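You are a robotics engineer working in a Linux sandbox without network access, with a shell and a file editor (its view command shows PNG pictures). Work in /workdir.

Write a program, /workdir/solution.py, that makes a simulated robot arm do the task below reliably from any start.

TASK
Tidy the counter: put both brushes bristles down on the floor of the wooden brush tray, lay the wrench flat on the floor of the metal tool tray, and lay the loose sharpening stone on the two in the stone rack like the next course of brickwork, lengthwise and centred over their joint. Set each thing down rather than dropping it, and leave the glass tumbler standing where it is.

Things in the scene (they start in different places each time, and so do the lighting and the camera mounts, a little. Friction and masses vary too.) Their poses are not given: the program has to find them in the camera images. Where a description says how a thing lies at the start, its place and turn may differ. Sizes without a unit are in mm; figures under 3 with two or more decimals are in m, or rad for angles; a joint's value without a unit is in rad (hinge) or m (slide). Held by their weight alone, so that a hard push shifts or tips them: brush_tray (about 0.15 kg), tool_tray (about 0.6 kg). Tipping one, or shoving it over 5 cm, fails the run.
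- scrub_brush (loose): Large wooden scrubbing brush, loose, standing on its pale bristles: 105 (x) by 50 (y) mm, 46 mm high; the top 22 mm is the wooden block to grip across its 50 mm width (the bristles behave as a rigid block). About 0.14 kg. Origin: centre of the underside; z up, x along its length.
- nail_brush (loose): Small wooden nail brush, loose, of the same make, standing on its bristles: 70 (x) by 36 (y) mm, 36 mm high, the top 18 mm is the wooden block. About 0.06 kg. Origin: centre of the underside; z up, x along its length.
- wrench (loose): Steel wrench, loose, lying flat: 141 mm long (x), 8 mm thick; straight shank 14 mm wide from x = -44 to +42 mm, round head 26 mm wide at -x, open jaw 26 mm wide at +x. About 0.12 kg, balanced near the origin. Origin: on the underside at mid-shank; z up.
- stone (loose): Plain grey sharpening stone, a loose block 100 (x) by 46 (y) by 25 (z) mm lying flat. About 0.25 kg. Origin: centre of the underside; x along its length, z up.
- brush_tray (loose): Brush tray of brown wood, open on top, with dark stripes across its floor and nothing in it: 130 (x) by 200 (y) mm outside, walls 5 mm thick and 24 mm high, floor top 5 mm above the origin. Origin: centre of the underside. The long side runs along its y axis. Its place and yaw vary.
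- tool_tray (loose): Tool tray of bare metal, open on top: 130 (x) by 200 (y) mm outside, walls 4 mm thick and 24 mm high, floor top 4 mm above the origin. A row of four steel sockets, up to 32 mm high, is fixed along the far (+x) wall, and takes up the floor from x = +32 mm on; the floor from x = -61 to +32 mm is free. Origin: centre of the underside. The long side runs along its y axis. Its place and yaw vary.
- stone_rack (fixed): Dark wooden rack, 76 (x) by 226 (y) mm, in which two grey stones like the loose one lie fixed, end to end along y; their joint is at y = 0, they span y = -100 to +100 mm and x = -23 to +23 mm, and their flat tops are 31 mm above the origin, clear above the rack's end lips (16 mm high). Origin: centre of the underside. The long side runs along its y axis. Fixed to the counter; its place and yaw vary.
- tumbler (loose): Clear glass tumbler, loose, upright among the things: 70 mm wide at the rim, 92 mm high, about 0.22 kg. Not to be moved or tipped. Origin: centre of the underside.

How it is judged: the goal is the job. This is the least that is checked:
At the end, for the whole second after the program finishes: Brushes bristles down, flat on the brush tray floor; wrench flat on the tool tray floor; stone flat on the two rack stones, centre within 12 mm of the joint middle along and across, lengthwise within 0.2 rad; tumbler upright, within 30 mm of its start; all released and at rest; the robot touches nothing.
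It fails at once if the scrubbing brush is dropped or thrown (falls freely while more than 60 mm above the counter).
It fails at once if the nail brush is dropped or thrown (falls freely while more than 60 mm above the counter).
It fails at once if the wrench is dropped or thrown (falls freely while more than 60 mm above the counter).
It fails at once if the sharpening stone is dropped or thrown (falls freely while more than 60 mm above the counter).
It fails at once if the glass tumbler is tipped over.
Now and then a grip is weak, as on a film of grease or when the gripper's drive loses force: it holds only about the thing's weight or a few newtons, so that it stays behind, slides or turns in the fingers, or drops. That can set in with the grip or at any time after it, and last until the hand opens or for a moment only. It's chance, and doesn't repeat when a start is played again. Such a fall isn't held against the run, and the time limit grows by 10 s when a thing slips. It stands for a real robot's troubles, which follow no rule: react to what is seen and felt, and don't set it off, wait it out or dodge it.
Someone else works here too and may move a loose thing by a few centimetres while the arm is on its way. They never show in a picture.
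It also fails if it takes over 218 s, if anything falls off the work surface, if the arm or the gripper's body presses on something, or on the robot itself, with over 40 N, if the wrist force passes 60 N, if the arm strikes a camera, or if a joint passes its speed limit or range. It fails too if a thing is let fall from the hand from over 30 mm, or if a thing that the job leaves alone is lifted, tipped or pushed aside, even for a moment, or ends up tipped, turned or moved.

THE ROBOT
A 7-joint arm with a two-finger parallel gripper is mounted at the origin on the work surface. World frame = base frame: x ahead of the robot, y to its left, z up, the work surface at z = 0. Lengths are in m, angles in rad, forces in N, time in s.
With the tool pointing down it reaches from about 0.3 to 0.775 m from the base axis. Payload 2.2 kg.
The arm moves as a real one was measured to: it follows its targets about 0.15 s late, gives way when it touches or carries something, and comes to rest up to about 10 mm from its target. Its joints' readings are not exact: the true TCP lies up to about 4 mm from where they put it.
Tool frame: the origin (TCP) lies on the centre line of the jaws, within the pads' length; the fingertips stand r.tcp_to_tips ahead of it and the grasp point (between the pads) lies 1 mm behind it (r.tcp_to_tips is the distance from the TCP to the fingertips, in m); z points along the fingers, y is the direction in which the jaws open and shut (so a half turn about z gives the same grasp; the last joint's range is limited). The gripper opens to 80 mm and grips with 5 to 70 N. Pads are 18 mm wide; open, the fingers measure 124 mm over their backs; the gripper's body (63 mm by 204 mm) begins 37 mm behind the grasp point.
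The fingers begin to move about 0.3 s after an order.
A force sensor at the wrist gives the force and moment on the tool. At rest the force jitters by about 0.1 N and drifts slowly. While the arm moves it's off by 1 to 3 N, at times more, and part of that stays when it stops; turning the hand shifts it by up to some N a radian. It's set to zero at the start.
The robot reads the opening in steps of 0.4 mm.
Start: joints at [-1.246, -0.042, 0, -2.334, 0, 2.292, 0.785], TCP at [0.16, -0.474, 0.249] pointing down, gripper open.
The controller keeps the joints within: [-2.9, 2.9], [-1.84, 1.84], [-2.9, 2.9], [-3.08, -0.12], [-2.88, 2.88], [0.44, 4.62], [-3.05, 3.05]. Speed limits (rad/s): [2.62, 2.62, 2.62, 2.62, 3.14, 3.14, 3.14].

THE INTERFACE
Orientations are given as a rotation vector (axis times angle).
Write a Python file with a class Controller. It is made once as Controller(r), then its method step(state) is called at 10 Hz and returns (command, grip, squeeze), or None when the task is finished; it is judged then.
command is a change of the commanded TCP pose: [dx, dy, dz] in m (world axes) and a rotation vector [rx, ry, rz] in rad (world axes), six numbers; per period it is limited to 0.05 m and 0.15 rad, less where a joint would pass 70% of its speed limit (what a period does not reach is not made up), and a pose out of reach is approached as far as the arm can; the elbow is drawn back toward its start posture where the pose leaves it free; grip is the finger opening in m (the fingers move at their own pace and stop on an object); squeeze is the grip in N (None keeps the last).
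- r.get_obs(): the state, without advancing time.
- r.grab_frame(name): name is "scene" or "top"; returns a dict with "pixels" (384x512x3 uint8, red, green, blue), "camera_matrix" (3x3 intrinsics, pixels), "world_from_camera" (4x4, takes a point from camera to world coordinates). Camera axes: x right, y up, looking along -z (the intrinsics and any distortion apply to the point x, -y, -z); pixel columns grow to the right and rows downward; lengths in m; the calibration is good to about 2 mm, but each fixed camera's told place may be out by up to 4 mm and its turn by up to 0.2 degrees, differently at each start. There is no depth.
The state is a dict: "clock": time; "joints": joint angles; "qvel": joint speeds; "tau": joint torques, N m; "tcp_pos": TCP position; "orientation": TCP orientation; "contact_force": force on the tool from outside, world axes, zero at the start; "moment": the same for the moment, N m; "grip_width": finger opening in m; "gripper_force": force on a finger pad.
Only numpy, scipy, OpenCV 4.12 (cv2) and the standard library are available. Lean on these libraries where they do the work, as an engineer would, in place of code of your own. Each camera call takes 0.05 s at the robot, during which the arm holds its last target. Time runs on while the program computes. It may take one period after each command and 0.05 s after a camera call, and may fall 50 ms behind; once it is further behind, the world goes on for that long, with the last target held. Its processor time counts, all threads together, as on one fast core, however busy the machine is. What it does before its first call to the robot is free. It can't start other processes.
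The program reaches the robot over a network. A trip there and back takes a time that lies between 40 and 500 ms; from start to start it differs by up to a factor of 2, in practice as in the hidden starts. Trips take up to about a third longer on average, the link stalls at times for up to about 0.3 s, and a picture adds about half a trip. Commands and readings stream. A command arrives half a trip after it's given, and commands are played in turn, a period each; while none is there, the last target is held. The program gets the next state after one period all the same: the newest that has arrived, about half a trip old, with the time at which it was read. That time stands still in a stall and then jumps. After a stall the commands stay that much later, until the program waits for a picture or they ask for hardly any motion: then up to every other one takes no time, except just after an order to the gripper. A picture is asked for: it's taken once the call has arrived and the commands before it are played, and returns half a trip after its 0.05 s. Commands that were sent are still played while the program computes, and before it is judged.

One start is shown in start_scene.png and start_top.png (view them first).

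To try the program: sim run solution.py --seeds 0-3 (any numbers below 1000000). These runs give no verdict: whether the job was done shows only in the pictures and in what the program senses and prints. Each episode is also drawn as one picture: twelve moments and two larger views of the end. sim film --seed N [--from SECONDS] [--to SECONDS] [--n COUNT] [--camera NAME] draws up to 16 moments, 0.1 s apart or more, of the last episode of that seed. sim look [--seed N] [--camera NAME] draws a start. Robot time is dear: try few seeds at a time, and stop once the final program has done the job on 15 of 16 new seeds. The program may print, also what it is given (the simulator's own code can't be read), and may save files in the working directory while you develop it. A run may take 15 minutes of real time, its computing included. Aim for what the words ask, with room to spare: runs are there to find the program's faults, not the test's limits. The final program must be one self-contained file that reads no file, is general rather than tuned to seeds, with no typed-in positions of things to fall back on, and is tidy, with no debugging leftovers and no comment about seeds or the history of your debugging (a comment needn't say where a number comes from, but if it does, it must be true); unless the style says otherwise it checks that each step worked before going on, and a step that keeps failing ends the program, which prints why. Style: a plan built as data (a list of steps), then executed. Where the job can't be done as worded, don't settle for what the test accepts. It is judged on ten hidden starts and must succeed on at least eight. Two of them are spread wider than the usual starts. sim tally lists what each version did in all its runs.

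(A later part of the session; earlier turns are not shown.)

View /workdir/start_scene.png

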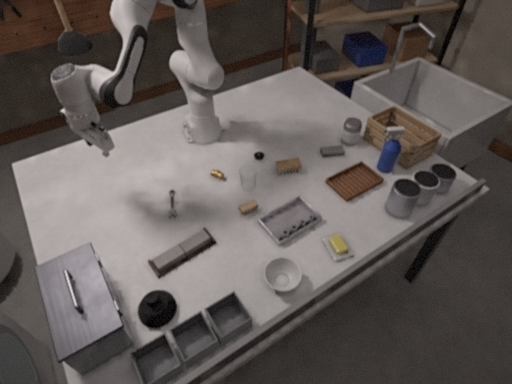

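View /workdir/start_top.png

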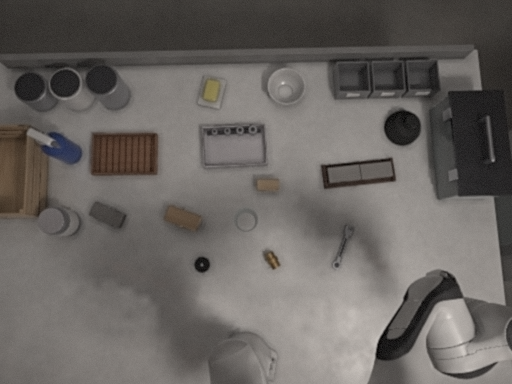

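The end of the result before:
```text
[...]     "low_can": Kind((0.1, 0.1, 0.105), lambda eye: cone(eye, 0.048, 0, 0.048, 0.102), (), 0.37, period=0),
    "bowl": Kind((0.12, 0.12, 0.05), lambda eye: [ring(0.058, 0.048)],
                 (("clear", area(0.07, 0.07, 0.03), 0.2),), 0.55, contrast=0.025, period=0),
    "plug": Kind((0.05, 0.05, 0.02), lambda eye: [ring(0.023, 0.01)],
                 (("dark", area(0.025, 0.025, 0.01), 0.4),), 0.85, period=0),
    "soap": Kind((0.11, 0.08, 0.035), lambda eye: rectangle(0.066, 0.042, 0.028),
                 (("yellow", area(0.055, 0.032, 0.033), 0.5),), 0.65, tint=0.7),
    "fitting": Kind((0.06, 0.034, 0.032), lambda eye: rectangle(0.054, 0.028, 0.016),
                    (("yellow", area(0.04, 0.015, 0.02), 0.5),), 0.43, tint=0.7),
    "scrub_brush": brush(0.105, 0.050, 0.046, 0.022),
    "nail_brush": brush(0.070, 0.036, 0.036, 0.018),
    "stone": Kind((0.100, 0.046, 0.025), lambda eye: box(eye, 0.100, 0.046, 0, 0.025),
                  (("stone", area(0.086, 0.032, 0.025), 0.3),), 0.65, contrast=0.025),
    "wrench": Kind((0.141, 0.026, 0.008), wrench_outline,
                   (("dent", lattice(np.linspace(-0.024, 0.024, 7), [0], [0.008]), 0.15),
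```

```bash
cd /workdir && sed -n 190,260p solution.py; sed -n 437,1000p solution.py
```

```bash
cd /workdir && sed -n 1000,1420p solution.py; cat dev/cap.py dev/t1.py dev/synth.py; sim look --seed 208 --camera top; sim look --seed 208 --camera scene
```

```text
                   (("dent", lattice(np.linspace(-0.024, 0.024, 7), [0], [0.008]), 0.15),
                    ("dent", np.array([[-0.057, 0, 0.008]]), 0.15)), 0.43, period=2 * np.pi),
    "tumbler": Kind((0.07, 0.07, 0.092), lambda eye: cone(eye, 0.029, 0.004, 0.035, 0.092, transparent=True),
                    (("clear", area(0.04, 0.04, 0.04), 0.3), ("smooth", GLASS_WALL, 0.3)), 0.8,
                    contrast=0.012, period=0),
    "jar": Kind((0.084, 0.084, 0.105), lambda eye: cone(eye, 0.04, 0, 0.036, 0.1),
                (("grey", area(0.04, 0.04, 0.1), 0.1),), 0.48, contrast=0.025, period=0),
}

# Each thing to be moved, and where it belongs.
JOBS = {"wrench": "tool_tray", "nail_brush": "brush_tray", "scrub_brush": "brush_tray", "stone": "stone_rack"}
SEAT_HEIGHT = {"tool_tray": 0.004, "brush_tray": 0.005, "stone_rack": 0.031}
FLOORS = {"brush_tray": (0, 0.120, 0.190), "tool_tray": (-0.0145, 0.093, 0.192)}  # free floor: x, lx, ly
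LANDMARKS = ("stone_rack", "brush_tray", "plug")  # sharp in both cameras
TRAYS = tuple(FLOORS)
TOUCHABLE = {*JOBS, *SEAT_HEIGHT}
ESSENTIAL = TOUCHABLE | {"tumbler"}


@dataclass(frozen=True)
class Thing:
    name: str
    pos: np.ndarray
    yaw: float
    score: float = 0.0

    @property
    def kind(self):
        return KINDS[self.name]

    def to_world(self, points):
        return self.pos + points @ rot_z(self.yaw).T

    def to_local(self, points):
        return (points - self.pos) @ rot_z(self.yaw)

    def hull(self):
        """The corners of its bounding box, and points round the box's foot."""
        lx, ly, height = self.kind.size
        rims = [border(lx, ly, 0), corners(lx, ly, 0), corners(lx, ly, height)]
        return self.to_world(np.vstack(rims))

    def plan_distance(self, points):
        """Signed distance of the points from its footprint, seen from above."""
        local = self.to_local(points)
        if not self.kind.period:
            return np.hypot(local[..., 0], local[..., 1]) - self.kind.size[0] / 2
        return rectangle_distance(local[..., 0], local[..., 1], *self.kind.size[:2])

    def distance(self, points):
        """Signed distance of the points from its solid parts, which all reach down to the counter."""
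        local = self.to_local(points)
        x, y, z = local[..., 0], local[..., 1], local[..., 2]
        if not self.kind.parts:
            return join_distances(self.plan_distance(points), z - self.kind.size[2])
        return np.min([join_distances(rectangle_distance(x - cx, y - cy, lx, ly), z - height)
                       for cx, cy, lx, ly, height in self.kind.parts], axis=0)


def join_distances(a, b):
    """Signed distance from the intersection of two perpendicular regions."""
    return np.hypot(np.maximum(a, 0), np.maximum(b, 0)) + np.minimum(np.maximum(a, b), 0)


def rectangle_distance(x, y, lx, ly):
    return join_distances(np.abs(x) - lx / 2, np.abs(y) - ly / 2)


# ---------------------------------------------------------------- vision

@lru_cache
class Scene:
    """What is known of the things on the counter. `views` are always the top and the scene camera's."""

    def __init__(self):
        self.things = {}
        self.first_views = []
        self.portraits = {}  # how each loose thing looked to the scene camera when last surveyed
        self.eye_shifts = np.zeros((2, 3))

    def __getitem__(self, name):
        return self.things[name]

    def others(self, *names):
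        return [thing for name, thing in self.things.items() if name not in names]

    def imagine(self, thing):
        """A scene like this one, with the thing in a new place."""
        scene = Scene()
        scene.things = {**self.things, thing.name: thing}
        return scene

    def discover(self, views):
        """Finds everything from scratch, bringing the cameras into agreement on the way."""
        def rate(kind, places, yaw):
            return score(views[:1], kind, places, yaw, coarse=True)

        self.things, self.first_views = {}, views
        for name, kind in KINDS.items():
            yaws = yaw_grid(kind, 0, np.pi if name in SEAT_HEIGHT else kind.period)
            tries = 10 if name == "wrench" or not kind.period else 5  # these have the most look-alikes
            fits = search(views, name, self.free_places(name, self.others()), yaws, rate, tries)
            if name in JOBS:
                fits = [fit for fit in fits if overlap(fit, [t for t in self.others() if t.name in ESSENTIAL]) < 0.008]
            if fits and fits[0].score > kind.least:
                self.things[name] = fits[0]
            if name == LANDMARKS[-1]:
                self.align_cameras()

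    @staticmethod
    def free_places(name, avoid):
        places = lattice(np.arange(0.12, 0.88, 0.007), np.arange(-0.6, 0.6, 0.007), [0])
        radius = np.linalg.norm(places, axis=1)
        places = places[(radius > 0.22) & (radius < (0.8 if name in ESSENTIAL else 1.0))]
        for other in avoid:
            places = places[other.plan_distance(places) > 0.4 * min(KINDS[name].size[:2])]
        return places

    def shift_cameras(self, shifts):
        self.eye_shifts += shifts
        for view, shift in zip(self.first_views, shifts):
            view.eye += shift

    def align_cameras(self):
        """Shifts the cameras so that they agree on the landmarks, trusting the top camera a little more."""
        top, side = self.first_views
        gaps = [refine([side], self[name]).pos - refine([top], self[name]).pos
                for name in LANDMARKS if name in self.things]
        if gaps:
            self.shift_cameras(np.outer([0.4, -0.6], np.mean(gaps, axis=0)))
            self.things = {name: refine(self.first_views, thing) for name, thing in self.things.items()}

    def align_with_arm(self, released):
        """Shifts cameras and things so that things are seen where the jaws, which centred them, let them go."""
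        axes, misses = [], []
        for felt in released:
            jaw_axis = rot_z(felt.yaw)[:, 1]
            miss = (felt.pos - self[felt.name].pos) @ jaw_axis
            if abs(miss) < 0.013 and abs(wrap_half(felt.yaw - self[felt.name].yaw)) < 0.1:
                axes.append(jaw_axis)
                misses.append(miss)
        if axes:
            shift = np.linalg.lstsq(np.vstack([axes, 0.5 * np.eye(3)]), [*misses, 0, 0, 0], rcond=None)[0]
            self.shift_cameras(np.array([shift, shift]))
            self.things = {name: replace(thing, pos=thing.pos + shift) for name, thing in self.things.items()}

    def take_portraits(self, views):
        self.portraits = {name: views[1].sample(name, self[name].pos[None], self[name].yaw)[0][0]
                          for name in (*JOBS, *TRAYS)}

    def track(self, view, name):
        """Follows a thing by its portrait, with the arm in the picture. Returns "seen", "moved", "hidden" or "lost"."""
        old, portrait = self[name], self.portraits[name]

        def best(thing, reach, count, turns):
            places, yaws = square(thing.pos, reach, count), thing.yaw + np.array(turns)
            scores = np.array([view.likeness(portrait, name, places, yaw) for yaw in yaws])
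            i, j = np.unravel_index(scores.argmax(), scores.shape)
            return Thing(name, places[j], yaws[i], scores[i, j])

        if view.sample(name, old.pos[None], old.yaw)[1].mean() < 0.5:
            return "hidden"
        here = best(old, 0.004, 5, [0])
        if here.score > 0.85:
            return "seen"
        new = best(old, 0.065, 27, np.linspace(-0.45, 0.45, 7))
        new = best(best(new, 0.004, 5, np.linspace(-0.09, 0.09, 7)), 0.001, 3, [0])
        if new.score > max(0.55, here.score + 0.12):
            self.things[name] = new
            return "moved"
        return "seen" if here.score > 0.3 else "lost"

    def newcomers(self, views, name, places, yaws, tries):
        """Fits of the thing, best first, leaving out look-alikes that were there from the start."""
        def rate(kind, places, yaw):
            now, then = (score(pair[:1], kind, places, yaw, coarse=True) for pair in (views, self.first_views))
            return now - 0.5 * np.maximum(then, 0)

        return [fit for fit in search(views, name, places, yaws, rate, tries)
                if fit.score > max(fit.kind.least, refine(self.first_views, fit, 0.002).score + 0.1)]

    def refit(self, views, name):
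        """Fits a thing's model again near its last known place. Returns whether it was found there."""
        old = self[name]
        new = refine(views, old, 0.005)
        fits = self.newcomers(views, name, square(old.pos, 0.07, 21), yaw_grid(old.kind, old.yaw, 1.6), 3)
        if fits and fits[0].score > new.score + 0.04:
            new = fits[0]
        if new.score < 0.85 * old.kind.least:
            return False
        self.things[name] = new
        return True

    def recover(self, views, name):
        """Looks all over the counter for a thing that has fallen. Returns whether it was found."""
        kind, eye = KINDS[name], views[0].eye
        places = self.free_places(name, self.others(name, *SEAT_HEIGHT))
        for seat, height in SEAT_HEIGHT.items():
            places[self[seat].plan_distance(places) < 0, 2] = height
        fits = self.newcomers(views, name, places, yaw_grid(kind, 0, kind.period), 8)
        for fit in fits[:2]:
            within = [tray for tray in TRAYS if floor_margin(fit, self[tray]) > 0]
            if overlap(fit, self.others(name, *within)) > 0.002:
                for rise in (0.01, 0.02, 0.03):  # it seems to be propped on something
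                    along_ray = rise * (eye - fit.pos) / (eye - fit.pos)[2]
                    fits.append(refine(views, replace(fit, pos=fit.pos + along_ray), 0.004))
        last = refine(views, self[name], 0.005)
        if last.score > kind.least:  # back where it started, it is no newcomer
            fits.append(last)
        if fits:
            self.things[name] = max(fits, key=lambda fit: fit.score)
        return bool(fits)

    def in_place(self, name):
        thing, seat = self[name], self[JOBS[name]]
        if abs(thing.pos[2] - SEAT_HEIGHT[seat.name]) > 0.002:
            return False
        if name == "stone":
            return (np.abs(seat.to_local(thing.pos)[:2]).max() < STONE_TOLERANCE
                    and abs(wrap_half(thing.yaw - seat.yaw - np.pi / 2)) < 0.1)
        neighbours = [self[other] for other in JOBS if other != name]
        return floor_margin(thing, seat) > -0.002 and overlap(thing, neighbours) < 0.005


# ---------------------------------------------------------------- the arm
# A hand pose is (x, y, z, yaw, tilt): the tool points down, turned by yaw and leaning by tilt about the jaw axis.

JOINT_LIMITS = np.array([[-2.9, 2.9], [-1.84, 1.84], [-2.9, 2.9], [-3.08, -0.12],
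                         [-2.88, 2.88], [0.44, 4.62], [-3.05, 3.05]])
START_JOINTS = np.array([-1.246, -0.042, 0, -2.334, 0, 2.292, 0.785])
# Modified Denavit-Hartenberg parameters (a, d, alpha in quarter turns) of the seven joints and the tool.
LINKS = [(0, 0.333, 0), (0, 0, -1), (0, 0.316, 1), (0.0825, 0, 1), (-0.0825, 0.384, -1), (0, 0, 1),
         (0.088, 0, 1), (0, 0.2112, 0)]
TIP = 0.008  # from the TCP to the fingertips
MAX_OPENING = 0.08


def link_frames(joints):
    frames, frame = [], np.eye(4)
    for (a, d, quarter_turns), angle in zip(LINKS, [*joints, -np.pi / 4]):
        c, s = np.cos(angle), np.sin(angle)
        ca, sa = np.cos(quarter_turns * np.pi / 2), np.sin(quarter_turns * np.pi / 2)
        frame = frame @ [[c, -s, 0, a], [s * ca, c * ca, -sa, -d * sa], [s * sa, c * sa, ca, d * ca], [0, 0, 0, 1]]
        frames.append(frame)
    return np.array(frames)


def link_capsules(joints):
    """(end, end, radius) of rods that enclose the arm from its base to the flange."""
    frames = link_frames(joints)
    at, axis = frames[:, :3, 3], frames[:, :3, 2]
    return [(np.zeros(3), at[1], 0.11), (at[1], at[2], 0.085), (at[3] - 0.05 * axis[3], at[3] + 0.05 * axis[3], 0.08),
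            (at[3], at[4], 0.075), (at[5] - 0.03 * axis[5], at[5] + 0.08 * axis[5], 0.058), (at[5], at[6], 0.058),
            (at[6] - 0.04 * axis[6], at[6] + 0.08 * axis[6], 0.052)]


def hand_rotation(pose):
    c, s = np.cos(pose[4]), np.sin(pose[4])
    return rot_z(pose[3]) @ np.array([[c, 0, -s], [0, -1, 0], [-s, 0, -c]])


def rotation_between(a, b):
    return Rotation.from_matrix(b @ a.T).as_rotvec()


def roll_joint(pose):
    """Roughly the last joint's angle at the pose."""
    return np.arctan2(pose[1], pose[0]) - pose[3] + np.pi / 4


def solve_joints(pose):
    """Joint angles for the pose with the elbow near its start posture, or None if out of comfortable reach."""
    joints = np.r_[np.arctan2(pose[1], pose[0]), 0.3, 0, -2.2, 0, 2.5, roll_joint(pose)]
    for k in range(14):
        frames = link_frames(joints)
        tool, axes = frames[-1], frames[:7, :3, 2]
        error = np.r_[pose[:3] - tool[:3, 3], rotation_between(tool[:3, :3], hand_rotation(pose))]
        jacobian = np.vstack([np.cross(axes, tool[:3, 3] - frames[:7, :3, 3]).T, axes.T])
        pull = (START_JOINTS - joints) * (0.25 if k < 10 else 0)
        joints = joints + np.clip(pull + np.linalg.pinv(jacobian, 1e-3) @ (error - jacobian @ pull), -0.3, 0.3)
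    margin = np.minimum(joints - JOINT_LIMITS[:, 0], JOINT_LIMITS[:, 1] - joints).min()
    return joints if np.abs(error).max() < 1e-3 and margin > 0.1 else None


@lru_cache(maxsize=64)
def hand_shells(opening):
    """Points on the two fingers, the gripper's body and the wrist, in the tool frame."""
    fingers = [np.array([[x, k * (opening / 2 + y), TIP - rise]
                         for rise, thickness in ((0, 0.010), (0.015, 0.016), (0.03, 0.022), (0.045, 0.022))
                         for x in (-0.009, 0.009) for y in (0, thickness)]) for k in (-1, 1)]
    body = lattice(np.linspace(-0.0315, 0.0315, 3), np.linspace(-0.102, 0.102, 11), [-0.038, -0.06, -0.082, -0.105])
    wrist = np.vstack([ring(0.048, z)[::4, :3] for z in (-0.11, -0.14, -0.17)])
    return [*fingers, body, wrist]


def hand_points(pose, opening):
    return pose[:3] + np.vstack(hand_shells(opening)) @ hand_rotation(pose).T


def hide_robot(view, state):
    for a, b, radius in link_capsules(state["joints"]):
        width = 2 * radius * view.focal / min((np.array([a, b]) - view.eye) @ view.matrix[2])
        cv2.line(view.visible, *np.int32(view.project(np.array([a, b]))).tolist(), 0, int(width))
    turn = Rotation.from_rotvec(state["orientation"]).as_matrix()
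    padding = square(np.zeros(3), 0.005, 2)
    for shell in hand_shells(state["grip_width"]):
        view.hide(((state["tcp_pos"] + shell @ turn.T)[:, None] + padding).reshape(-1, 3))


# ---------------------------------------------------------------- planning


class StepFailed(Exception):
    """A check failed; the job goes on after a fresh look."""


class PlanOutdated(Exception):
    """Something was moved; the job goes on with a fresh plan."""


class GiveUp(Exception):
    """The job cannot be finished."""


Step = namedtuple("Step", "action args", defaults=[()])

# For each thing: the TCP's height over its underside, and the (offset along it, width there) of each grip.
GRIPS = {
    "scrub_brush": (0.036, [(s, 0.050) for s in (0, 0.012, 0.024, 0.033, 0.040)]),
    "nail_brush": (0.030, [(s, 0.036) for s in (0, 0.009, 0.017, 0.023)]),
    "stone": (0.016, [(s, 0.046) for s in (0, 0.012, 0.024, 0.032, 0.038)]),
    "wrench": (TIP, [(0, 0.014), (0.015, 0.014), (0.030, 0.014), (0.057, 0.026)]),
}
TILTS = (0, 0.2, -0.2, 0.4, -0.4, 0.6, -0.6, 0.8, -0.8)
GOOD_CLEARANCE = 0.020
LEAST_CLEARANCE = 0.005
HOVER_HEIGHT = 0.14
EASY_COST = 4.5       # a transfer cheaper than this is made without weighing a push
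PUSH_COST = 2.5       # what a push costs on top of its tightness and the transfer after it
BEARABLE_COST = 7     # above this, other things are tried first in case that makes room


def narrowest(name):
    return min(width for _, width in GRIPS[name][1])


@dataclass(frozen=True)
class Grasp:
    offset: float   # along the thing's x axis
    height: float
    tilt: float     # towards the thing's +x
    width: float
    opening: float
    half_turns: int = 0

    def hand(self, thing):
        """The hand pose that holds the thing."""
        pos = thing.to_world(np.array([self.offset, 0, self.height]))
        return np.r_[pos, thing.yaw + self.half_turns * np.pi, -self.tilt if self.half_turns % 2 else self.tilt]

    def for_release(self):
        """The same grasp with no more opening than it takes to let go."""
        return replace(self, opening=min(self.opening, self.width + 0.022))

    def held(self, name, hand):
        """Where the thing is with the hand at the given pose."""
        yaw = hand[3] - self.half_turns * np.pi
        return Thing(name, hand[:3] - rot_z(yaw) @ [self.offset, 0, self.height], yaw)


def clearances(points, obstacles):
    """Distance of the points from each obstacle nearby; those that may be touched count as a little further."""
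    middle = points.mean(axis=0)
    spread = np.linalg.norm((points - middle)[:, :2], axis=1).max()
    return [thing.distance(points).min() + (0.008 if thing.name in TOUCHABLE else 0)
            for thing in obstacles if thing.plan_distance(middle) < spread + 0.05]


def tightness(gap):
    return np.inf if gap < LEAST_CLEARANCE else (max(0, GOOD_CLEARANCE - gap) / 0.008) ** 2


def cost_of(option):
    return option[0]


def feasible(options):
    """The options, which start with their cost, that are possible at all, cheapest first."""
    return sorted((option for option in options if cost_of(option) < np.inf), key=cost_of)


def hand_cost(grasp, thing, obstacles):
    return sum(map(tightness, clearances(hand_points(grasp.hand(thing), grasp.opening), obstacles)))


def strain(pose):
    """The cost of a leaning hand bringing the arm near a straight elbow or a straight or twisted wrist."""
    if abs(pose[4]) < 0.05:
        return 0
    joints = solve_joints(pose)
    if joints is None:
        return np.inf
    posture = np.array([joints[3], abs(joints[4]), joints[5]])
    return 0 if (posture < [-1.2, 1.0, 2.85]).all() else 4 if (posture < [-0.9, 1.5, 3.0]).all() else np.inf


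def reachable(pose, obstacles):
    """Whether the arm gets to the pose with its forearm and wrist clear, and not swung out to the counter's side."""
    wrist = pose[:3] - 0.21 * hand_rotation(pose)[:, 2]
    joints = solve_joints(pose)
    if joints is None or (pose[4] and abs(wrist[1]) > 0.5):
        return False
    return all(thing.distance(np.linspace(a, b, 6)).min() > radius
               for a, b, radius in link_capsules(joints)[3:6] for thing in obstacles)


def grasp_options(thing, obstacles):
    """(cost, grasp) for every grasp that clears the obstacles, cheapest first."""
    height, grips = GRIPS[thing.name]
    options = []
    for (offset, width), side, tilt in product(grips, (1, -1), TILTS):
        if side < 0 and not offset:
            continue
        pad_depth = TIP * np.cos(tilt) + 0.009 * abs(np.sin(tilt))
        rise = (pad_depth - TIP) * (1 if thing.name == "wrench" else 0.5)
        variants = []
        for play, surcharge in ((0.030, 0), (0.020, 0.7)):
            grasp = Grasp(side * offset, height + rise, tilt, width, min(width + play, MAX_OPENING))
            variants.append((hand_cost(grasp, thing, obstacles) + surcharge, grasp))
            if variants[0][0] < 0.7:
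                break
        cost, grasp = min(variants, key=cost_of)
        options.append((cost + (offset / 0.04) ** 2 + abs(tilt) / 0.4 + 2 * (abs(tilt) > 0.7), grasp))
    return feasible(options)


def seat_options(scene, name):
    """(cost, the thing as it would lie there) for the free spots where it belongs, cheapest first."""
    seat, across = scene[JOBS[name]], np.pi / 2
    if name == "stone":
        spots = [(0, 0, across)]
    elif name == "wrench":
        spots = product((-0.022, -0.014, -0.006), (-0.012, 0, 0.012), (across, across - 0.25, across + 0.25))
    elif any(scene.in_place(other) for other in JOBS if other != name and JOBS[other] == seat.name):
        spots = product(np.linspace(-0.03, 0.03, 7), np.linspace(-0.063, 0.063, 15), (0, across))
    elif name == "nail_brush":  # the first brush keeps to one end, to leave room for the second
        spots = product((-0.01, 0, 0.01), (-0.06, 0.06), (0,))
    else:
        spots = product((-0.022, 0.022), (-0.03, 0.03), (across,))
    options = []
    for x, y, yaw in spots:
        goal = Thing(name, seat.to_world(np.array([x, y, SEAT_HEIGHT[seat.name]])), seat.yaw + yaw)
        neighbours = [other.plan_distance(goal.hull()).min() for other in scene.others(name, seat.name)]
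        gap = np.inf if name == "stone" else min(floor_margin(goal, seat), *neighbours)
        options.append((tightness(gap) + 5 * abs(x) + 0.2 * abs(np.sin(2 * yaw)), goal))
    return feasible(options)[:12]


def best_setting(grasp, start, seats, obstacles):
    """The cheapest (cost, goal) at which a hand that is at `start` with this grasp can set the thing down."""
    options = []
    for cost, seat in seats:
        for half_turns in range(-4, 5):
            goal = replace(seat, yaw=seat.yaw + half_turns * np.pi)
            hand = grasp.hand(goal)
            turn = abs(hand[3] - start[3])
            if abs(roll_joint(hand)) < 2.6 and turn < 1.2 * np.pi:
                options.append((cost + 0.15 * turn + hand_cost(grasp.for_release(), goal, obstacles), goal))
    best = np.inf, None
    for cost, goal in feasible(options)[:3]:
        end = grasp.hand(goal)
        if cost < cost_of(best) and reachable(end, obstacles):
            cost += max(map(strain, arc(at_height(start, 0.08), at_height(end, 0.08), 0, 5)))
            best = min(best, (cost, goal), key=cost_of)
    return best


Transfer = namedtuple("Transfer", "cost grasp goal")
Push = namedtuple("Push", "cost start end goal")


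def plan_transfer(scene, name, hand):
    """The cheapest way to take the thing to where it belongs; its cost is infinite if there is none."""
    thing, obstacles = scene[name], scene.others(name)
    seats = seat_options(scene, name)
    best = Transfer(np.inf, None, None)
    for grasp_cost, grasp in grasp_options(thing, obstacles):
        if not seats or grasp_cost + seats[0][0] > best.cost - 0.7:
            break
        for half_turns in range(-4, 5):
            turned = replace(grasp, half_turns=half_turns)
            start = turned.hand(thing)
            if abs(roll_joint(start)) < 2.6 and grasp_cost + strain(start) < best.cost and reachable(start, obstacles):
                setting_cost, goal = best_setting(turned, start, seats, obstacles)
                cost = grasp_cost + setting_cost + 0.1 * abs(start[3] - hand[3])
                if cost < best.cost:
                    best = Transfer(cost, turned, goal)
    return best


def plan_push(scene, name, hand):
    """The cheapest way to slide a hemmed-in block, with closed fingers, to where it can be gripped."""
    thing, obstacles = scene[name], scene.others(name)
    best = Push(np.inf, None, None, None)
    if name == "wrench" or thing.pos[2] > 0:
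        return best
    options = []
    for quarter, distance in product(range(4), (0.04, 0.06, 0.08, 0.1)):
        forward = rot_z(thing.yaw + quarter * np.pi / 2)[:, 0]
        goal = replace(thing, pos=thing.pos + distance * forward)
        finger = 0.009 if quarter % 2 else 0.016  # from the TCP to the side or the back of a finger
        behind = thing.pos - (thing.kind.size[quarter % 2] / 2 + finger) * forward + up(0.017)
        yaw = hand[3] + wrap_half(thing.yaw + np.pi / 2 - hand[3])  # the hand's long side lies along the thing
        start, end = (np.r_[behind + travel * forward, yaw, 0] for travel in (-0.014, distance))
        if abs(roll_joint(start)) > 2.5:
            start[3] = end[3] = yaw + np.pi * np.sign(roll_joint(start))
        swept = [np.vstack([hand_points(pose, 0) for pose in np.linspace(start, end, 4)]),
                 np.vstack([thing.hull() + share * distance * forward for share in (0.3, 0.6, 1)])]
        cost = 10 * distance + sum(tightness(gap) for points in swept for gap in clearances(points, obstacles))
        if np.hypot(*goal.pos[:2]) > 0.33 and abs(goal.pos[1]) < 0.48:
            height, grips = GRIPS[name]
            width = grips[0][1]
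            plain = [Grasp(offset, height, 0, width, width + 0.03) for offset in (0, -0.02, 0.02)]
            plain_grip = min(hand_cost(grasp, goal, obstacles) + 30 * abs(grasp.offset) for grasp in plain)
            options.append((cost + min(plain_grip, 10), Push(cost, start, end, goal)))
    for _, push in feasible(options)[:3]:
        if reachable(push.start, obstacles) and reachable(push.end, obstacles):
            cost = push.cost + plan_transfer(scene.imagine(push.goal), name, hand).cost
            if cost < best.cost:
                best = push._replace(cost=cost)
    return best


def at_height(pose, z):
    return np.r_[pose[:2], z, pose[3:]]


def arc(start, end, bulge, count=25):
    """Hand poses from start to end, swinging round the base and bowed outwards by the bulge."""
    share = np.linspace(0, 1, count)
    path = np.linspace(start, end, count)
    radius = np.linspace(np.hypot(*start[:2]), np.hypot(*end[:2]), count) + bulge * np.sin(np.pi * share)
    bearing = np.linspace(np.arctan2(start[1], start[0]), np.arctan2(end[1], end[0]), count)
    path[:, 0], path[:, 1] = radius * np.cos(bearing), radius * np.sin(bearing)
    return path


def plan_route(start, end, heights, obstacles, body):
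    """The lowest, shortest level route that clears the obstacles; body(pose) gives the points that must clear."""
    fragile = [thing for thing in obstacles if thing.name not in TOUCHABLE]
    best_cost, best = np.inf, None
    for height, bulge in product(heights, (0, -0.05, 0.05, -0.1, 0.1, -0.16, 0.16)):
        cost = 25 * (height - heights[0]) + 4 * abs(bulge)
        path = arc(at_height(start, height), at_height(end, height), bulge)
        radius = np.hypot(path[:, 0], path[:, 1])
        if cost > best_cost or (bulge and not (radius[1:-1].min() > 0.3 and radius.max() < 0.74)):
            continue
        gaps = np.array([min(clearances(body(pose), obstacles), default=1) for pose in path])
        wanted = np.r_[0.01, 0.02, np.full(len(path) - 4, 0.03), 0.02, 0.01]  # tracking is worst at speed
        cost += (max(0, (wanted - gaps).max()) / 0.008) ** 2
        cost += sum(max(0, 0.07 - thing.plan_distance(path[3:-3, :3]).min()) for thing in fragile) / 0.03
        if cost < best_cost:
            cost += min(20, max(map(strain, path[4:-4:4])))
        if cost < best_cost:
            best_cost, best = cost, path
    return best


def approach_steps(thing, pose, opening):
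    """The steps that bring the fingertips to just above the thing, on their way down to the pose."""
    return [
        Step("set_opening", (opening,)),
        Step("travel", (at_height(pose, HOVER_HEIGHT),)),
        Step("confirm_scene", (thing.name,)),
        Step("lower", (at_height(pose, thing.pos[2] + thing.kind.size[2] + 0.03),)),
    ]


def transfer_steps(thing, transfer):
    pick = transfer.grasp.hand(thing)
    return approach_steps(thing, pick, transfer.grasp.opening) + [
        Step("reach_surface" if thing.name == "wrench" else "reach", (pick,)),
        Step("grip", (thing.name, transfer)),
        Step("carry"),
        Step("confirm_goal"),
        Step("set_down"),
        Step("release"),
        Step("rise"),
        Step("confirm_placed", (thing.name,)),
    ]


def push_steps(thing, push):
    return approach_steps(thing, push.start, 0.002) + [
        Step("reach", (push.start,)),
        Step("push", (push,)),
        Step("survey"),
    ]


def plan_next(scene, pending, hand):
    """The name of the pending thing to handle next and the steps for it; things in the open come first."""
    options = []
    for name in pending:
        transfer = plan_transfer(scene, name, hand)
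        if transfer.cost < EASY_COST:
            return name, transfer_steps(scene[name], transfer)
        if transfer.cost < np.inf:
            options.append((transfer.cost, name, transfer_steps(scene[name], transfer)))
        push = plan_push(scene, name, hand)
        if push.cost < np.inf:
            options.append((push.cost + PUSH_COST, name, push_steps(scene[name], push)))
        if options and min(map(cost_of, options)) < BEARABLE_COST:
            break
    if not options:
        raise GiveUp(f"there is no room to grip or set down: {', '.join(pending)}")
    return min(options, key=cost_of)[1:]


# ---------------------------------------------------------------- execution

PERIOD = 0.1
FEEDBACK_DELAY = 10    # periods from a command to the reading that shows its result
MAX_TRIM = np.repeat([0.008, 0.035], 3)
SQUEEZE = 50
TRAVEL_SPEED, CARRY_SPEED, LIFT_SPEED, REACH_SPEED, CREEP_SPEED, TURN_SPEED = 0.33, 0.2, 0.12, 0.04, 0.011, 0.85
MAX_FAILURES = 4
MAX_PLANS = 7          # for one thing, counting those that went well but left it out of place
LAST_TRANSFER = 188    # s; the latest start that leaves time for a transfer
LAST_SURVEY = 207      # s; the same for a survey


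class Arm:
    """Motion primitives: generators that yield one command each period."""
```

```text

    def __init__(self, state):
        self.state = state
        x_axis = Rotation.from_rotvec(state["orientation"]).as_matrix()[:, 0]
        self.aim = np.r_[state["tcp_pos"], np.arctan2(x_axis[1], x_axis[0]), 0]
        self.opening = MAX_OPENING
        self.climb = 0                # whether the last vertical move went up (1) or down (-1)
        self.trim = np.zeros(6)       # sum of the feedback corrections in force
        self.allowance = np.zeros(6)  # trim plus the allowance for friction, as last commanded
        self.recent_aims = deque([self.aim], FEEDBACK_DELAY)
        self.recent_trims = deque([np.zeros(6)], FEEDBACK_DELAY)

    @property
    def pose(self):
        """The measured hand pose, taking the tilt as commanded."""
        return np.r_[self.state["tcp_pos"], self.aim[3] - self.error()[5], self.aim[4]]

    @property
    def lift_force(self):
        return self.state["contact_force"][2]

    def error(self):
        measured = Rotation.from_rotvec(self.state["orientation"]).as_matrix()
        return np.r_[self.aim[:3] - self.state["tcp_pos"], rotation_between(measured, hand_rotation(self.aim))]

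    def steady(self):
        """For each of the six axes, whether its aim has stood long enough for the readings to have caught up."""
        still = np.ptp(self.recent_aims, axis=0) < 1e-6
        level = still[[0, 1, 3, 4]].all()
        return np.array([level, level, level and still[2], level, level, level])

    def command(self, aim, trim=True):
        """Moves the aim and works off the arm's standing error, allowing for trims still on their way."""
        change = np.r_[aim[:3] - self.aim[:3], rotation_between(hand_rotation(self.aim), hand_rotation(aim))]
        self.aim = np.array(aim)
        self.recent_aims.append(self.aim)
        correction = np.zeros(6)
        if np.abs(change[:2]).max() > 0.002:  # what was learnt in one place does not hold in the next
            self.climb *= 0.8
            self.trim *= 0.8
        elif trim:
            left = self.error() - np.sum(self.recent_trims, axis=0)
            limit = np.repeat([0.003, 0.01], 3)
            correction = np.clip(np.repeat([0.35, 0.12], 3) * left, -limit, limit) * self.steady()
        self.recent_trims.append(correction)
        self.trim += correction
        # Joint friction swings the hand outwards as it rises and inwards as it sinks.
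        outward, sideways, _ = rot_z(np.arctan2(aim[1], aim[0])).T
        allowance = self.trim + self.climb * np.r_[-0.005 * outward, 0.013 * sideways]
        change += allowance - self.allowance
        # A trim larger than friction explains makes up for lost motion, and stays for good.
        surplus = self.trim - np.clip(self.trim, -MAX_TRIM, MAX_TRIM)
        self.trim -= surplus
        self.allowance = allowance - surplus
        return change, self.opening, SQUEEZE

    def caught_up(self, state):
        """Takes note that all commands have been played, as after a picture."""
        self.state = state
        self.recent_aims = deque([self.aim], FEEDBACK_DELAY)
        self.recent_trims = deque([np.zeros(6)], FEEDBACK_DELAY)

    def wait(self, periods, trim=False):
        for _ in range(periods):
            yield self.command(self.aim, trim)

    def follow(self, path, speed, check=None, trim=True):
        """Runs along the path with a smooth start and stop, calling check() every period."""
        path = np.vstack([self.aim, path])
        moves = np.diff(path, axis=0)
        seconds = np.max([np.linalg.norm(moves[:, :3], axis=1) / speed,
                          np.abs(moves[:, 3]) / TURN_SPEED, np.abs(moves[:, 4]) / (0.5 * TURN_SPEED),
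                          np.abs(np.diff(roll_joint(path.T))) / (1.3 * TURN_SPEED)], axis=0)
        marks = np.r_[0, np.cumsum(seconds)]
        if marks[-1] < 1e-4:
            return
        if abs(moves[:, 2].sum()) > 0.012 and np.abs(moves[:, :2]).sum() < 0.005:
            self.climb = np.sign(moves[:, 2].sum())
        duration = marks[-1] * (1 + 0.7 * np.abs(path[:, 4]).min())  # a leaning hand asks more of the joints
        share = np.linspace(0, 1, int(duration / PERIOD) + 4)[1:]
        for mark in marks[-1] * share ** 2 * (3 - 2 * share):
            yield self.command(np.array([np.interp(mark, marks, column) for column in path.T]), trim)
            if check:
                check()

    def settle(self, tolerance, check=None):
        """Waits until the TCP is within the tolerance of its aim, or has stopped getting there."""
        for _ in range(3 * FEEDBACK_DELAY):
            if self.steady()[0] and (np.abs(self.error()) < np.repeat([tolerance, 0.05], 3)).all():
                return
            yield self.command(self.aim)
            if check:
                check()
        if (np.abs(self.error()) > np.repeat([tolerance + 0.006, 0.1], 3)).any():
            raise StepFailed("the arm does not reach its target")

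    def touch_down(self, lowest):
        """Creeps down until something pushes back or the TCP is at `lowest`, then eases off. True if it touched."""
        forces = deque([self.lift_force] * 14, 14)
        touched = False
        while not touched and self.state["tcp_pos"][2] > lowest and self.error()[2] > -0.025:
            yield self.command(at_height(self.aim, self.aim[2] - CREEP_SPEED * PERIOD))
            forces.append(self.lift_force)
            touched = min(forces[-1], forces[-2]) - np.median(list(forces)[:6]) > 3.5
        yield self.command(at_height(self.aim, self.state["tcp_pos"][2] - 0.002), trim=False)
        return touched


class Controller:
    def __init__(self, robot):
        self.robot = robot
        self.scene = Scene()
        self.arm = None
        self.lookout = None
        self.held = None       # (name, transfer) while something is in the hand
        self.strayed = set()   # things whose place is unknown since a failed step
        self.released = []     # things as the jaws let them go, since the last survey
        self.plans_made = Counter()
        self.program = self.run()

    def step(self, state):
        if self.arm is None:
            self.arm = Arm(state)
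            self.lookout = self.arm.aim.copy()
        self.arm.state = state
        return next(self.program, None)

    def report(self, message):
        print(f"[{self.arm.state['clock']:5.1f} s] {message}")

    # ---- the plan

    def run(self):
        failures = Counter()
        plan, subject = [Step("discover")], "first look"
        try:
            while plan:
                try:
                    for step in plan:
                        yield from getattr(self, step.action)(*step.args)
                    subject, plan = self.next_plan(plan[-1].action in ("survey", "discover"))
                except (PlanOutdated, StepFailed) as problem:
                    self.report(f"{subject}: {problem}")
                    failures[subject] += 1
                    if failures[subject] >= MAX_FAILURES:
                        raise GiveUp(f"{subject} failed {MAX_FAILURES} times, last because {problem}")
                    if isinstance(problem, PlanOutdated):
                        subject, plan = self.next_plan(surveyed=True)
                    elif self.arm.state["clock"] > LAST_SURVEY:
                        raise GiveUp("there is no time left to look again")
                    else:
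                        plan = [Step("let_go"), Step("survey")] if self.scene.things else [Step("discover")]
            across, along, _ = 1000 * self.scene["stone_rack"].to_local(self.scene["stone"].pos)
            self.report(f"done; the stone is seen {along:.0f} mm along and {across:.0f} mm across from the joint")
        except GiveUp as reason:
            self.report(f"giving up: {reason}")
            with suppress(StepFailed):
                yield from self.let_go()
            yield from self.rise()
            yield from self.arm.wait(5)

    def next_plan(self, surveyed):
        """The subject and the steps of what is to be done next; no steps when all is done."""
        pending = [name for name in JOBS if not self.scene.in_place(name)]
        for name, other in (("nail_brush", "scrub_brush"), ("scrub_brush", "nail_brush")):
            if name in pending and other not in pending and not seat_options(self.scene, name):
                pending.insert(0, other)  # it lies in the way
        clock = self.arm.state["clock"]
        if pending in ([], ["stone"]) and not surveyed:  # the stone needs the cameras aligned with the arm
            if clock > LAST_SURVEY:
                raise GiveUp("there is no time left to check the result")
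            return "survey", [Step("survey")]
        if not pending:
            return None, []
        if clock > LAST_TRANSFER:
            raise GiveUp(f"there is no time left for: {', '.join(pending)}")
        name, steps = plan_next(self.scene, pending, self.arm.aim)
        self.plans_made[name] += 1
        if self.plans_made[name] > MAX_PLANS:
            raise GiveUp(f"the {name} is still out of place after {MAX_PLANS} tries")
        return name, steps

    # ---- looking

    def look(self, both=False):
        """Views with the robot masked out: from the scene camera or, averaging two from the top, from both."""
        yield from self.arm.wait(2, trim=True)
        views = []
        for camera, count, shift in zip(("top", "scene"), (2 * both, 1), self.scene.eye_shifts):
            if count:
                views.append(View([self.robot.grab_frame(camera) for _ in range(count)]))
                views[-1].eye += shift
        self.arm.caught_up(self.robot.get_obs())
        for view in views:
            hide_robot(view, self.arm.state)
        return views

    def discover(self):
        self.scene.discover((yield from self.look(both=True)))
        missing = ESSENTIAL - set(self.scene.things)
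        if missing:
            self.scene.things = {}
            raise StepFailed(f"cannot find {', '.join(sorted(missing))}")
        self.scene.take_portraits(self.scene.first_views)

    def survey(self):
        """Looks at every loose thing from where the arm hides nothing."""
        yield from self.travel(self.lookout)
        views = yield from self.look(both=True)
        for name in (*TRAYS, "tumbler"):
            self.scene.refit(views, name)
        for name in JOBS:
            if name in self.strayed or not self.scene.refit(views, name):
                if not self.scene.recover(views, name):
                    raise StepFailed(f"cannot find the {name}")
                self.strayed.discard(name)
        self.scene.take_portraits(views)
        self.scene.align_with_arm(self.released)
        self.released = []

    def confirm_scene(self, name):
        """Checks that the thing and its neighbours are still where the plan has them."""
        view, = yield from self.look()
        near = [other for other in JOBS if other == name
                or (gap_between(self.scene[other], self.scene[name]) < 0.22 and not self.scene.in_place(other))]
        results = {other: self.scene.track(view, other) for other in near}
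        if results[name] == "lost":
            raise StepFailed("it is no longer where it was")
        moved = [other for other, result in results.items() if result == "moved"]
        if moved:
            raise PlanOutdated(f"moved meanwhile: {', '.join(moved)}")

    def confirm_goal(self):
        """Checks that the tray is still where the plan has it, and follows it if not."""
        name, transfer = self.held
        if JOBS[name] not in TRAYS:
            return
        view, = yield from self.look()
        self.check_hold()
        view.hide(transfer.grasp.held(name, self.arm.pose).hull())
        if self.scene.track(view, JOBS[name]) == "moved":
            self.report(f"{name}: its tray was moved, aiming anew")
            seats = seat_options(self.scene, name)
            _, goal = best_setting(transfer.grasp, self.arm.aim, seats, self.scene.others(name))
            if goal is None:
                raise StepFailed("there is no room to set it down")
            self.held = name, transfer._replace(goal=goal)
            yield from self.carry()

    def confirm_placed(self, name):
        """A first check that the thing stayed where it was let go; the next survey measures it."""
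        views = yield from self.look()
        thing = self.scene[name]
        missing = visible_share(views, thing) > LEAST_VISIBLE and refine(views, thing).score < 0.6 * thing.kind.least
        if missing or not self.scene.in_place(name):
            raise StepFailed("it does not lie as it should")
        self.report(f"{name} set down")

    # ---- moving

    def set_opening(self, opening):
        self.arm.opening = opening
        yield from self.arm.wait(1)

    def rise(self):
        yield from self.arm.follow(at_height(self.arm.aim, max(self.arm.aim[2], HOVER_HEIGHT)), LIFT_SPEED)

    def travel(self, end):
        """Takes the empty hand to the pose, upright and over the top of everything."""
        yield from self.rise()
        if np.linalg.norm((end - self.arm.aim)[:2]) > 0.08 or abs(end[3] - self.arm.aim[3]) > 0.5:
            start, finish = (np.r_[pose[:4], 0] for pose in (self.arm.aim, end))
            path = plan_route(start, finish, (HOVER_HEIGHT, 0.19, 0.27), self.scene.others(),
                              lambda pose: hand_points(pose, MAX_OPENING))
            path[:, 2] = np.maximum(path[:, 2], np.linspace(start[2], end[2], len(path)))
            yield from self.arm.follow(path[0], LIFT_SPEED)
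            yield from self.arm.follow(path, TRAVEL_SPEED)
        yield from self.arm.follow(end, LIFT_SPEED)

    def force_guard(self):
        """A check that stops a descent when the hand runs into something."""
        free = self.arm.lift_force

        def check():
            if self.arm.lift_force - free > 7:
                raise StepFailed("the hand ran into something")
        return check

    def lower(self, pose):
        yield from self.arm.settle(0.01)
        yield from self.arm.follow(pose, LIFT_SPEED * 0.7, self.force_guard())

    def reach(self, pose):
        """Brings the open fingers down on either side of the thing."""
        guard = self.force_guard()
        yield from self.arm.settle(0.003, guard)
        yield from self.arm.follow(pose, REACH_SPEED, guard)
        yield from self.arm.settle(0.0017, guard)

    def reach_surface(self, pose):
        """Like reach, for a thin thing: the fingertips feel for the surface it lies on."""
        yield from self.reach(at_height(pose, pose[2] + 0.010))
        if not (yield from self.arm.touch_down(pose[2] - 0.035)):
            raise StepFailed("the fingertips found no surface")
        yield from self.arm.follow(at_height(self.arm.aim, self.arm.aim[2] + 0.0015), LIFT_SPEED, trim=False)

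    def push(self, push):
        """Slides a thing along the counter with the closed fingers, then backs off."""
        free = self.arm.state["contact_force"]

        def check():
            if np.linalg.norm(self.arm.state["contact_force"] - free) > 12:
                raise StepFailed("it does not slide freely")
        self.strayed.add(push.goal.name)
        yield from self.arm.follow(push.end, REACH_SPEED, check)
        yield from self.arm.settle(0.006, check)
        back = (push.start - push.end) / np.linalg.norm(push.start - push.end)
        yield from self.arm.follow(push.end + 0.018 * back, REACH_SPEED)
        self.scene.things[push.goal.name] = push.goal
        self.strayed.discard(push.goal.name)
        self.report(f"{push.goal.name} slid clear of its neighbours")

    def grip(self, name, transfer):
        """Closes the fingers, a second time if they feel weak, and checks what they closed on."""
        if not (yield from self.close_fingers()):
            self.report(f"{name}: the grip is weak or empty, gripping again")
            yield from self.open_fingers(transfer.grasp.opening)
            if not (yield from self.close_fingers()):
                raise StepFailed("the grip is weak or empty")
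        width = self.arm.state["grip_width"]
        if not narrowest(name) - 0.005 < width < KINDS[name].size[1] + 0.005:
            raise StepFailed(f"the fingers closed to {1000 * width:.0f} mm")
        self.held = name, transfer._replace(grasp=replace(transfer.grasp, width=width))

    def close_fingers(self):
        """Returns whether the fingers came to rest on something with their full force."""
        self.arm.opening = 0
        start, widths = self.arm.state["grip_width"], {}
        for _ in range(3 * FEEDBACK_DELAY):
            yield from self.arm.wait(1)
            widths[self.arm.state["clock"]] = self.arm.state["grip_width"]  # a stalled link repeats a reading
            latest = list(widths.values())[-5:]
            if latest[0] < start - 0.002 and np.ptp(latest) < 0.001:
                break
        return self.arm.state["gripper_force"] > 0.8 * SQUEEZE

    def check_hold(self):
        name, _ = self.held
        if self.arm.state["grip_width"] < 0.6 * narrowest(name):
            self.held = None
            self.strayed.add(name)
            raise StepFailed("it slipped out of the fingers")

    def carry(self):
        """Takes the held thing to above its goal, as low as the things on the way allow."""
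        name, transfer = self.held
        grasp, end = transfer.grasp, transfer.grasp.hand(transfer.goal)
        lowest = max(0.05, transfer.goal.pos[2] + 0.03)
        path = plan_route(self.arm.aim, end, lowest + grasp.height + np.array([0, 0.015, 0.03, 0.05, 0.08]),
                          self.scene.others(name),
                          lambda pose: np.vstack([hand_points(pose, grasp.width), grasp.held(name, pose).hull()]))
        yield from self.arm.follow(path[0], LIFT_SPEED * 0.7, self.check_hold, trim=False)
        yield from self.arm.follow(path, CARRY_SPEED, self.check_hold)

    def set_down(self):
        """Lowers the held thing until its seat bears it."""
        name, transfer = self.held
        end = transfer.grasp.hand(transfer.goal)
        yield from self.arm.settle(0.01, self.check_hold)
        guard = self.force_guard()

        def check():
            self.check_hold()
            guard()
        yield from self.arm.follow(at_height(end, end[2] + 0.025), LIFT_SPEED * 0.5, check)
        yield from self.arm.settle(0.004, check)
        yield from self.arm.follow(at_height(end, end[2] + 0.009), REACH_SPEED, check)
        yield from self.arm.settle(0.0017, check)
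        yield from self.arm.touch_down(end[2] - 0.008)  # in a weak grip it slides up before the touch is felt
        self.check_hold()

    def release(self):
        name, transfer = self.held
        felt = transfer.grasp.held(name, self.arm.pose)
        lying = replace(felt, pos=np.r_[felt.pos[:2], transfer.goal.pos[2]])
        self.scene.things[name] = lying
        self.held = None
        yield from self.open_fingers(transfer.grasp.for_release().opening)
        if felt.pos[2] - lying.pos[2] > 0.009:
            self.strayed.add(name)
            raise StepFailed("it came to rest too high")
        if name != "wrench":  # its tapered parts do not centre well in the jaws
            self.released = [thing for thing in self.released if thing.name != name] + [lying]

    def open_fingers(self, opening):
        self.arm.opening = opening
        for _ in range(3 * FEEDBACK_DELAY):
            yield from self.arm.wait(1)
            if self.arm.state["grip_width"] > opening - 0.005:
                return
        raise StepFailed("the fingers do not open")

    def let_go(self):
        """After a failed step: puts down whatever is held, and frees the fingers."""
        arm = self.arm
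        yield arm.command(at_height(arm.aim, max(arm.aim[2], arm.pose[2])), trim=False)
        if self.held:
            name = self.held[0]
            yield from arm.follow(at_height(arm.aim, arm.aim[2] + 0.008), REACH_SPEED, trim=False)
            yield from arm.wait(FEEDBACK_DELAY)
            yield from arm.touch_down(self.held[1].grasp.height - 0.008)
            self.strayed.add(name)
            with suppress(StepFailed):
                yield from self.release()
        elif arm.opening == 0:
            yield from self.open_fingers(min(arm.state["grip_width"] + 0.025, MAX_OPENING))
import numpy as np, pickle, time, os
class Controller:
    def __init__(s,r):
        s.r=r
    def step(s,st):
        r=s.r
        fr={n:[r.grab_frame(n) for _ in range(k)] for n,k in (('top',2),('scene',1))}
        k=int(fr['top'][0]['pixels'].sum())
        pickle.dump(fr,open(f'/workdir/data/cap_{k}.pkl','wb'))
        print('ID',k, r.get_obs()['clock'])
        return None
import sys,pickle,time,glob; sys.path.insert(0,'dev');sys.path.insert(0,'.')
import importlib; S=importlib.import_module(sys.argv[1]); globals().update({k:v for k,v in vars(S).items() if k[0]!='_'})
from multiprocessing import Pool
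def draw(f,v,things):
    im=cv2.resize(f['pixels'][...,::-1],None,fx=2,fy=2,interpolation=cv2.INTER_CUBIC)
    for t in things:
        e=np.vstack(t.kind.outline(t.to_local(v.eye)))
        for q in v.project(t.to_world(e[:,:3])): im[int(np.clip(q[1]+.5,0,767)),int(np.clip(q[0]+.5,0,1023))]=(0,255,0)
        cv2.putText(im,t.name[:7],tuple(int(x) for x in v.project(t.pos)+[-20,-25]),0,.45,(0,255,255))
    return im
def go(s):
    d=pickle.load(open(f'data/s{s}.pkl','rb'));t=time.process_time()
    V=[View(d['top']),View(d['scene'])]
    sec={};orig=S.search
    def spy(v,name,*a,**k):
        f=orig(v,name,*a,**k); sec[name]=(f[0].score,max([g.score for g in f if np.linalg.norm(g.pos-f[0].pos)>.03]+[0])); return f
    S.search=spy
    sc=Scene();sc.discover(V);S.search=orig
    txt=f'{s:2d} '+' '.join(f"{sc[n].score if n in sc.things else -sec[n][0]:5.2f}/{sec[n][1]:.2f}" for n in KINDS)+f' t={time.process_time()-t:.1f}'
    dif=f'{s:2d} '+''.join((n[:5]+str(np.round(1e3*(refine(V[1:],sc[n]).pos-refine(V[:1],sc[n]).pos)[:2]).astype(int))).ljust(15) for n in sorted(ESSENTIAL) if n in sc.things)
    sc.first_views=[]
    return txt,sc,draw(d['top'][0],V[0],sc.others())[130:600,60:920],dif
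if __name__=='__main__':
    R=Pool(4).map(go,range(48))
    print('   '+' '.join(n[:10].rjust(10) for n in KINDS))
    for r in R: print(r[0])
    for r in R: print(r[3])
    pickle.dump([{n:(t.pos,t.yaw) for n,t in r[1].things.items()} for r in R],open('det.pkl','wb'))
    for b in range(3): cv2.imwrite(f'r{b}.png',np.vstack([np.hstack([r[2] for r in R[8*b+2*i:8*b+2*i+2]]) for i in range(4)]))
import sys,pickle; sys.path.insert(0,'.')
from solution import *
D=pickle.load(open('det.pkl','rb'));rng=np.random.default_rng(0);out=[]
for i in range(200):
    T={n:Thing(n,*v) for n,v in D[i%24].items() if n not in JOBS and n!='tumbler'}
    for n in ['scrub_brush','nail_brush','wrench','stone','tumbler']:
        while 1:
            p=np.array([rng.uniform(.28,.56),rng.uniform(-.45,.45),0]);t=Thing(n,p,rng.uniform(-3.14,3.14))
            if .40<np.linalg.norm(p)<.64 and (n!='tumbler' or abs(p[1])<.37) and min(o.plan_distance(t.hull() if n!='tumbler' else p[None]).min()-(.035 if n=='tumbler' else 0) for o in T.values())>.023 and min(o.plan_distance(p) for o in T.values())>0: break
        T[n]=t
    out.append({n:(t.pos,t.yaw) for n,t in T.items()})
pickle.dump(out,open('synth.pkl','wb'))
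picture: /workdir/pics/look_25.png
picture: /workdir/pics/look_26.png
```

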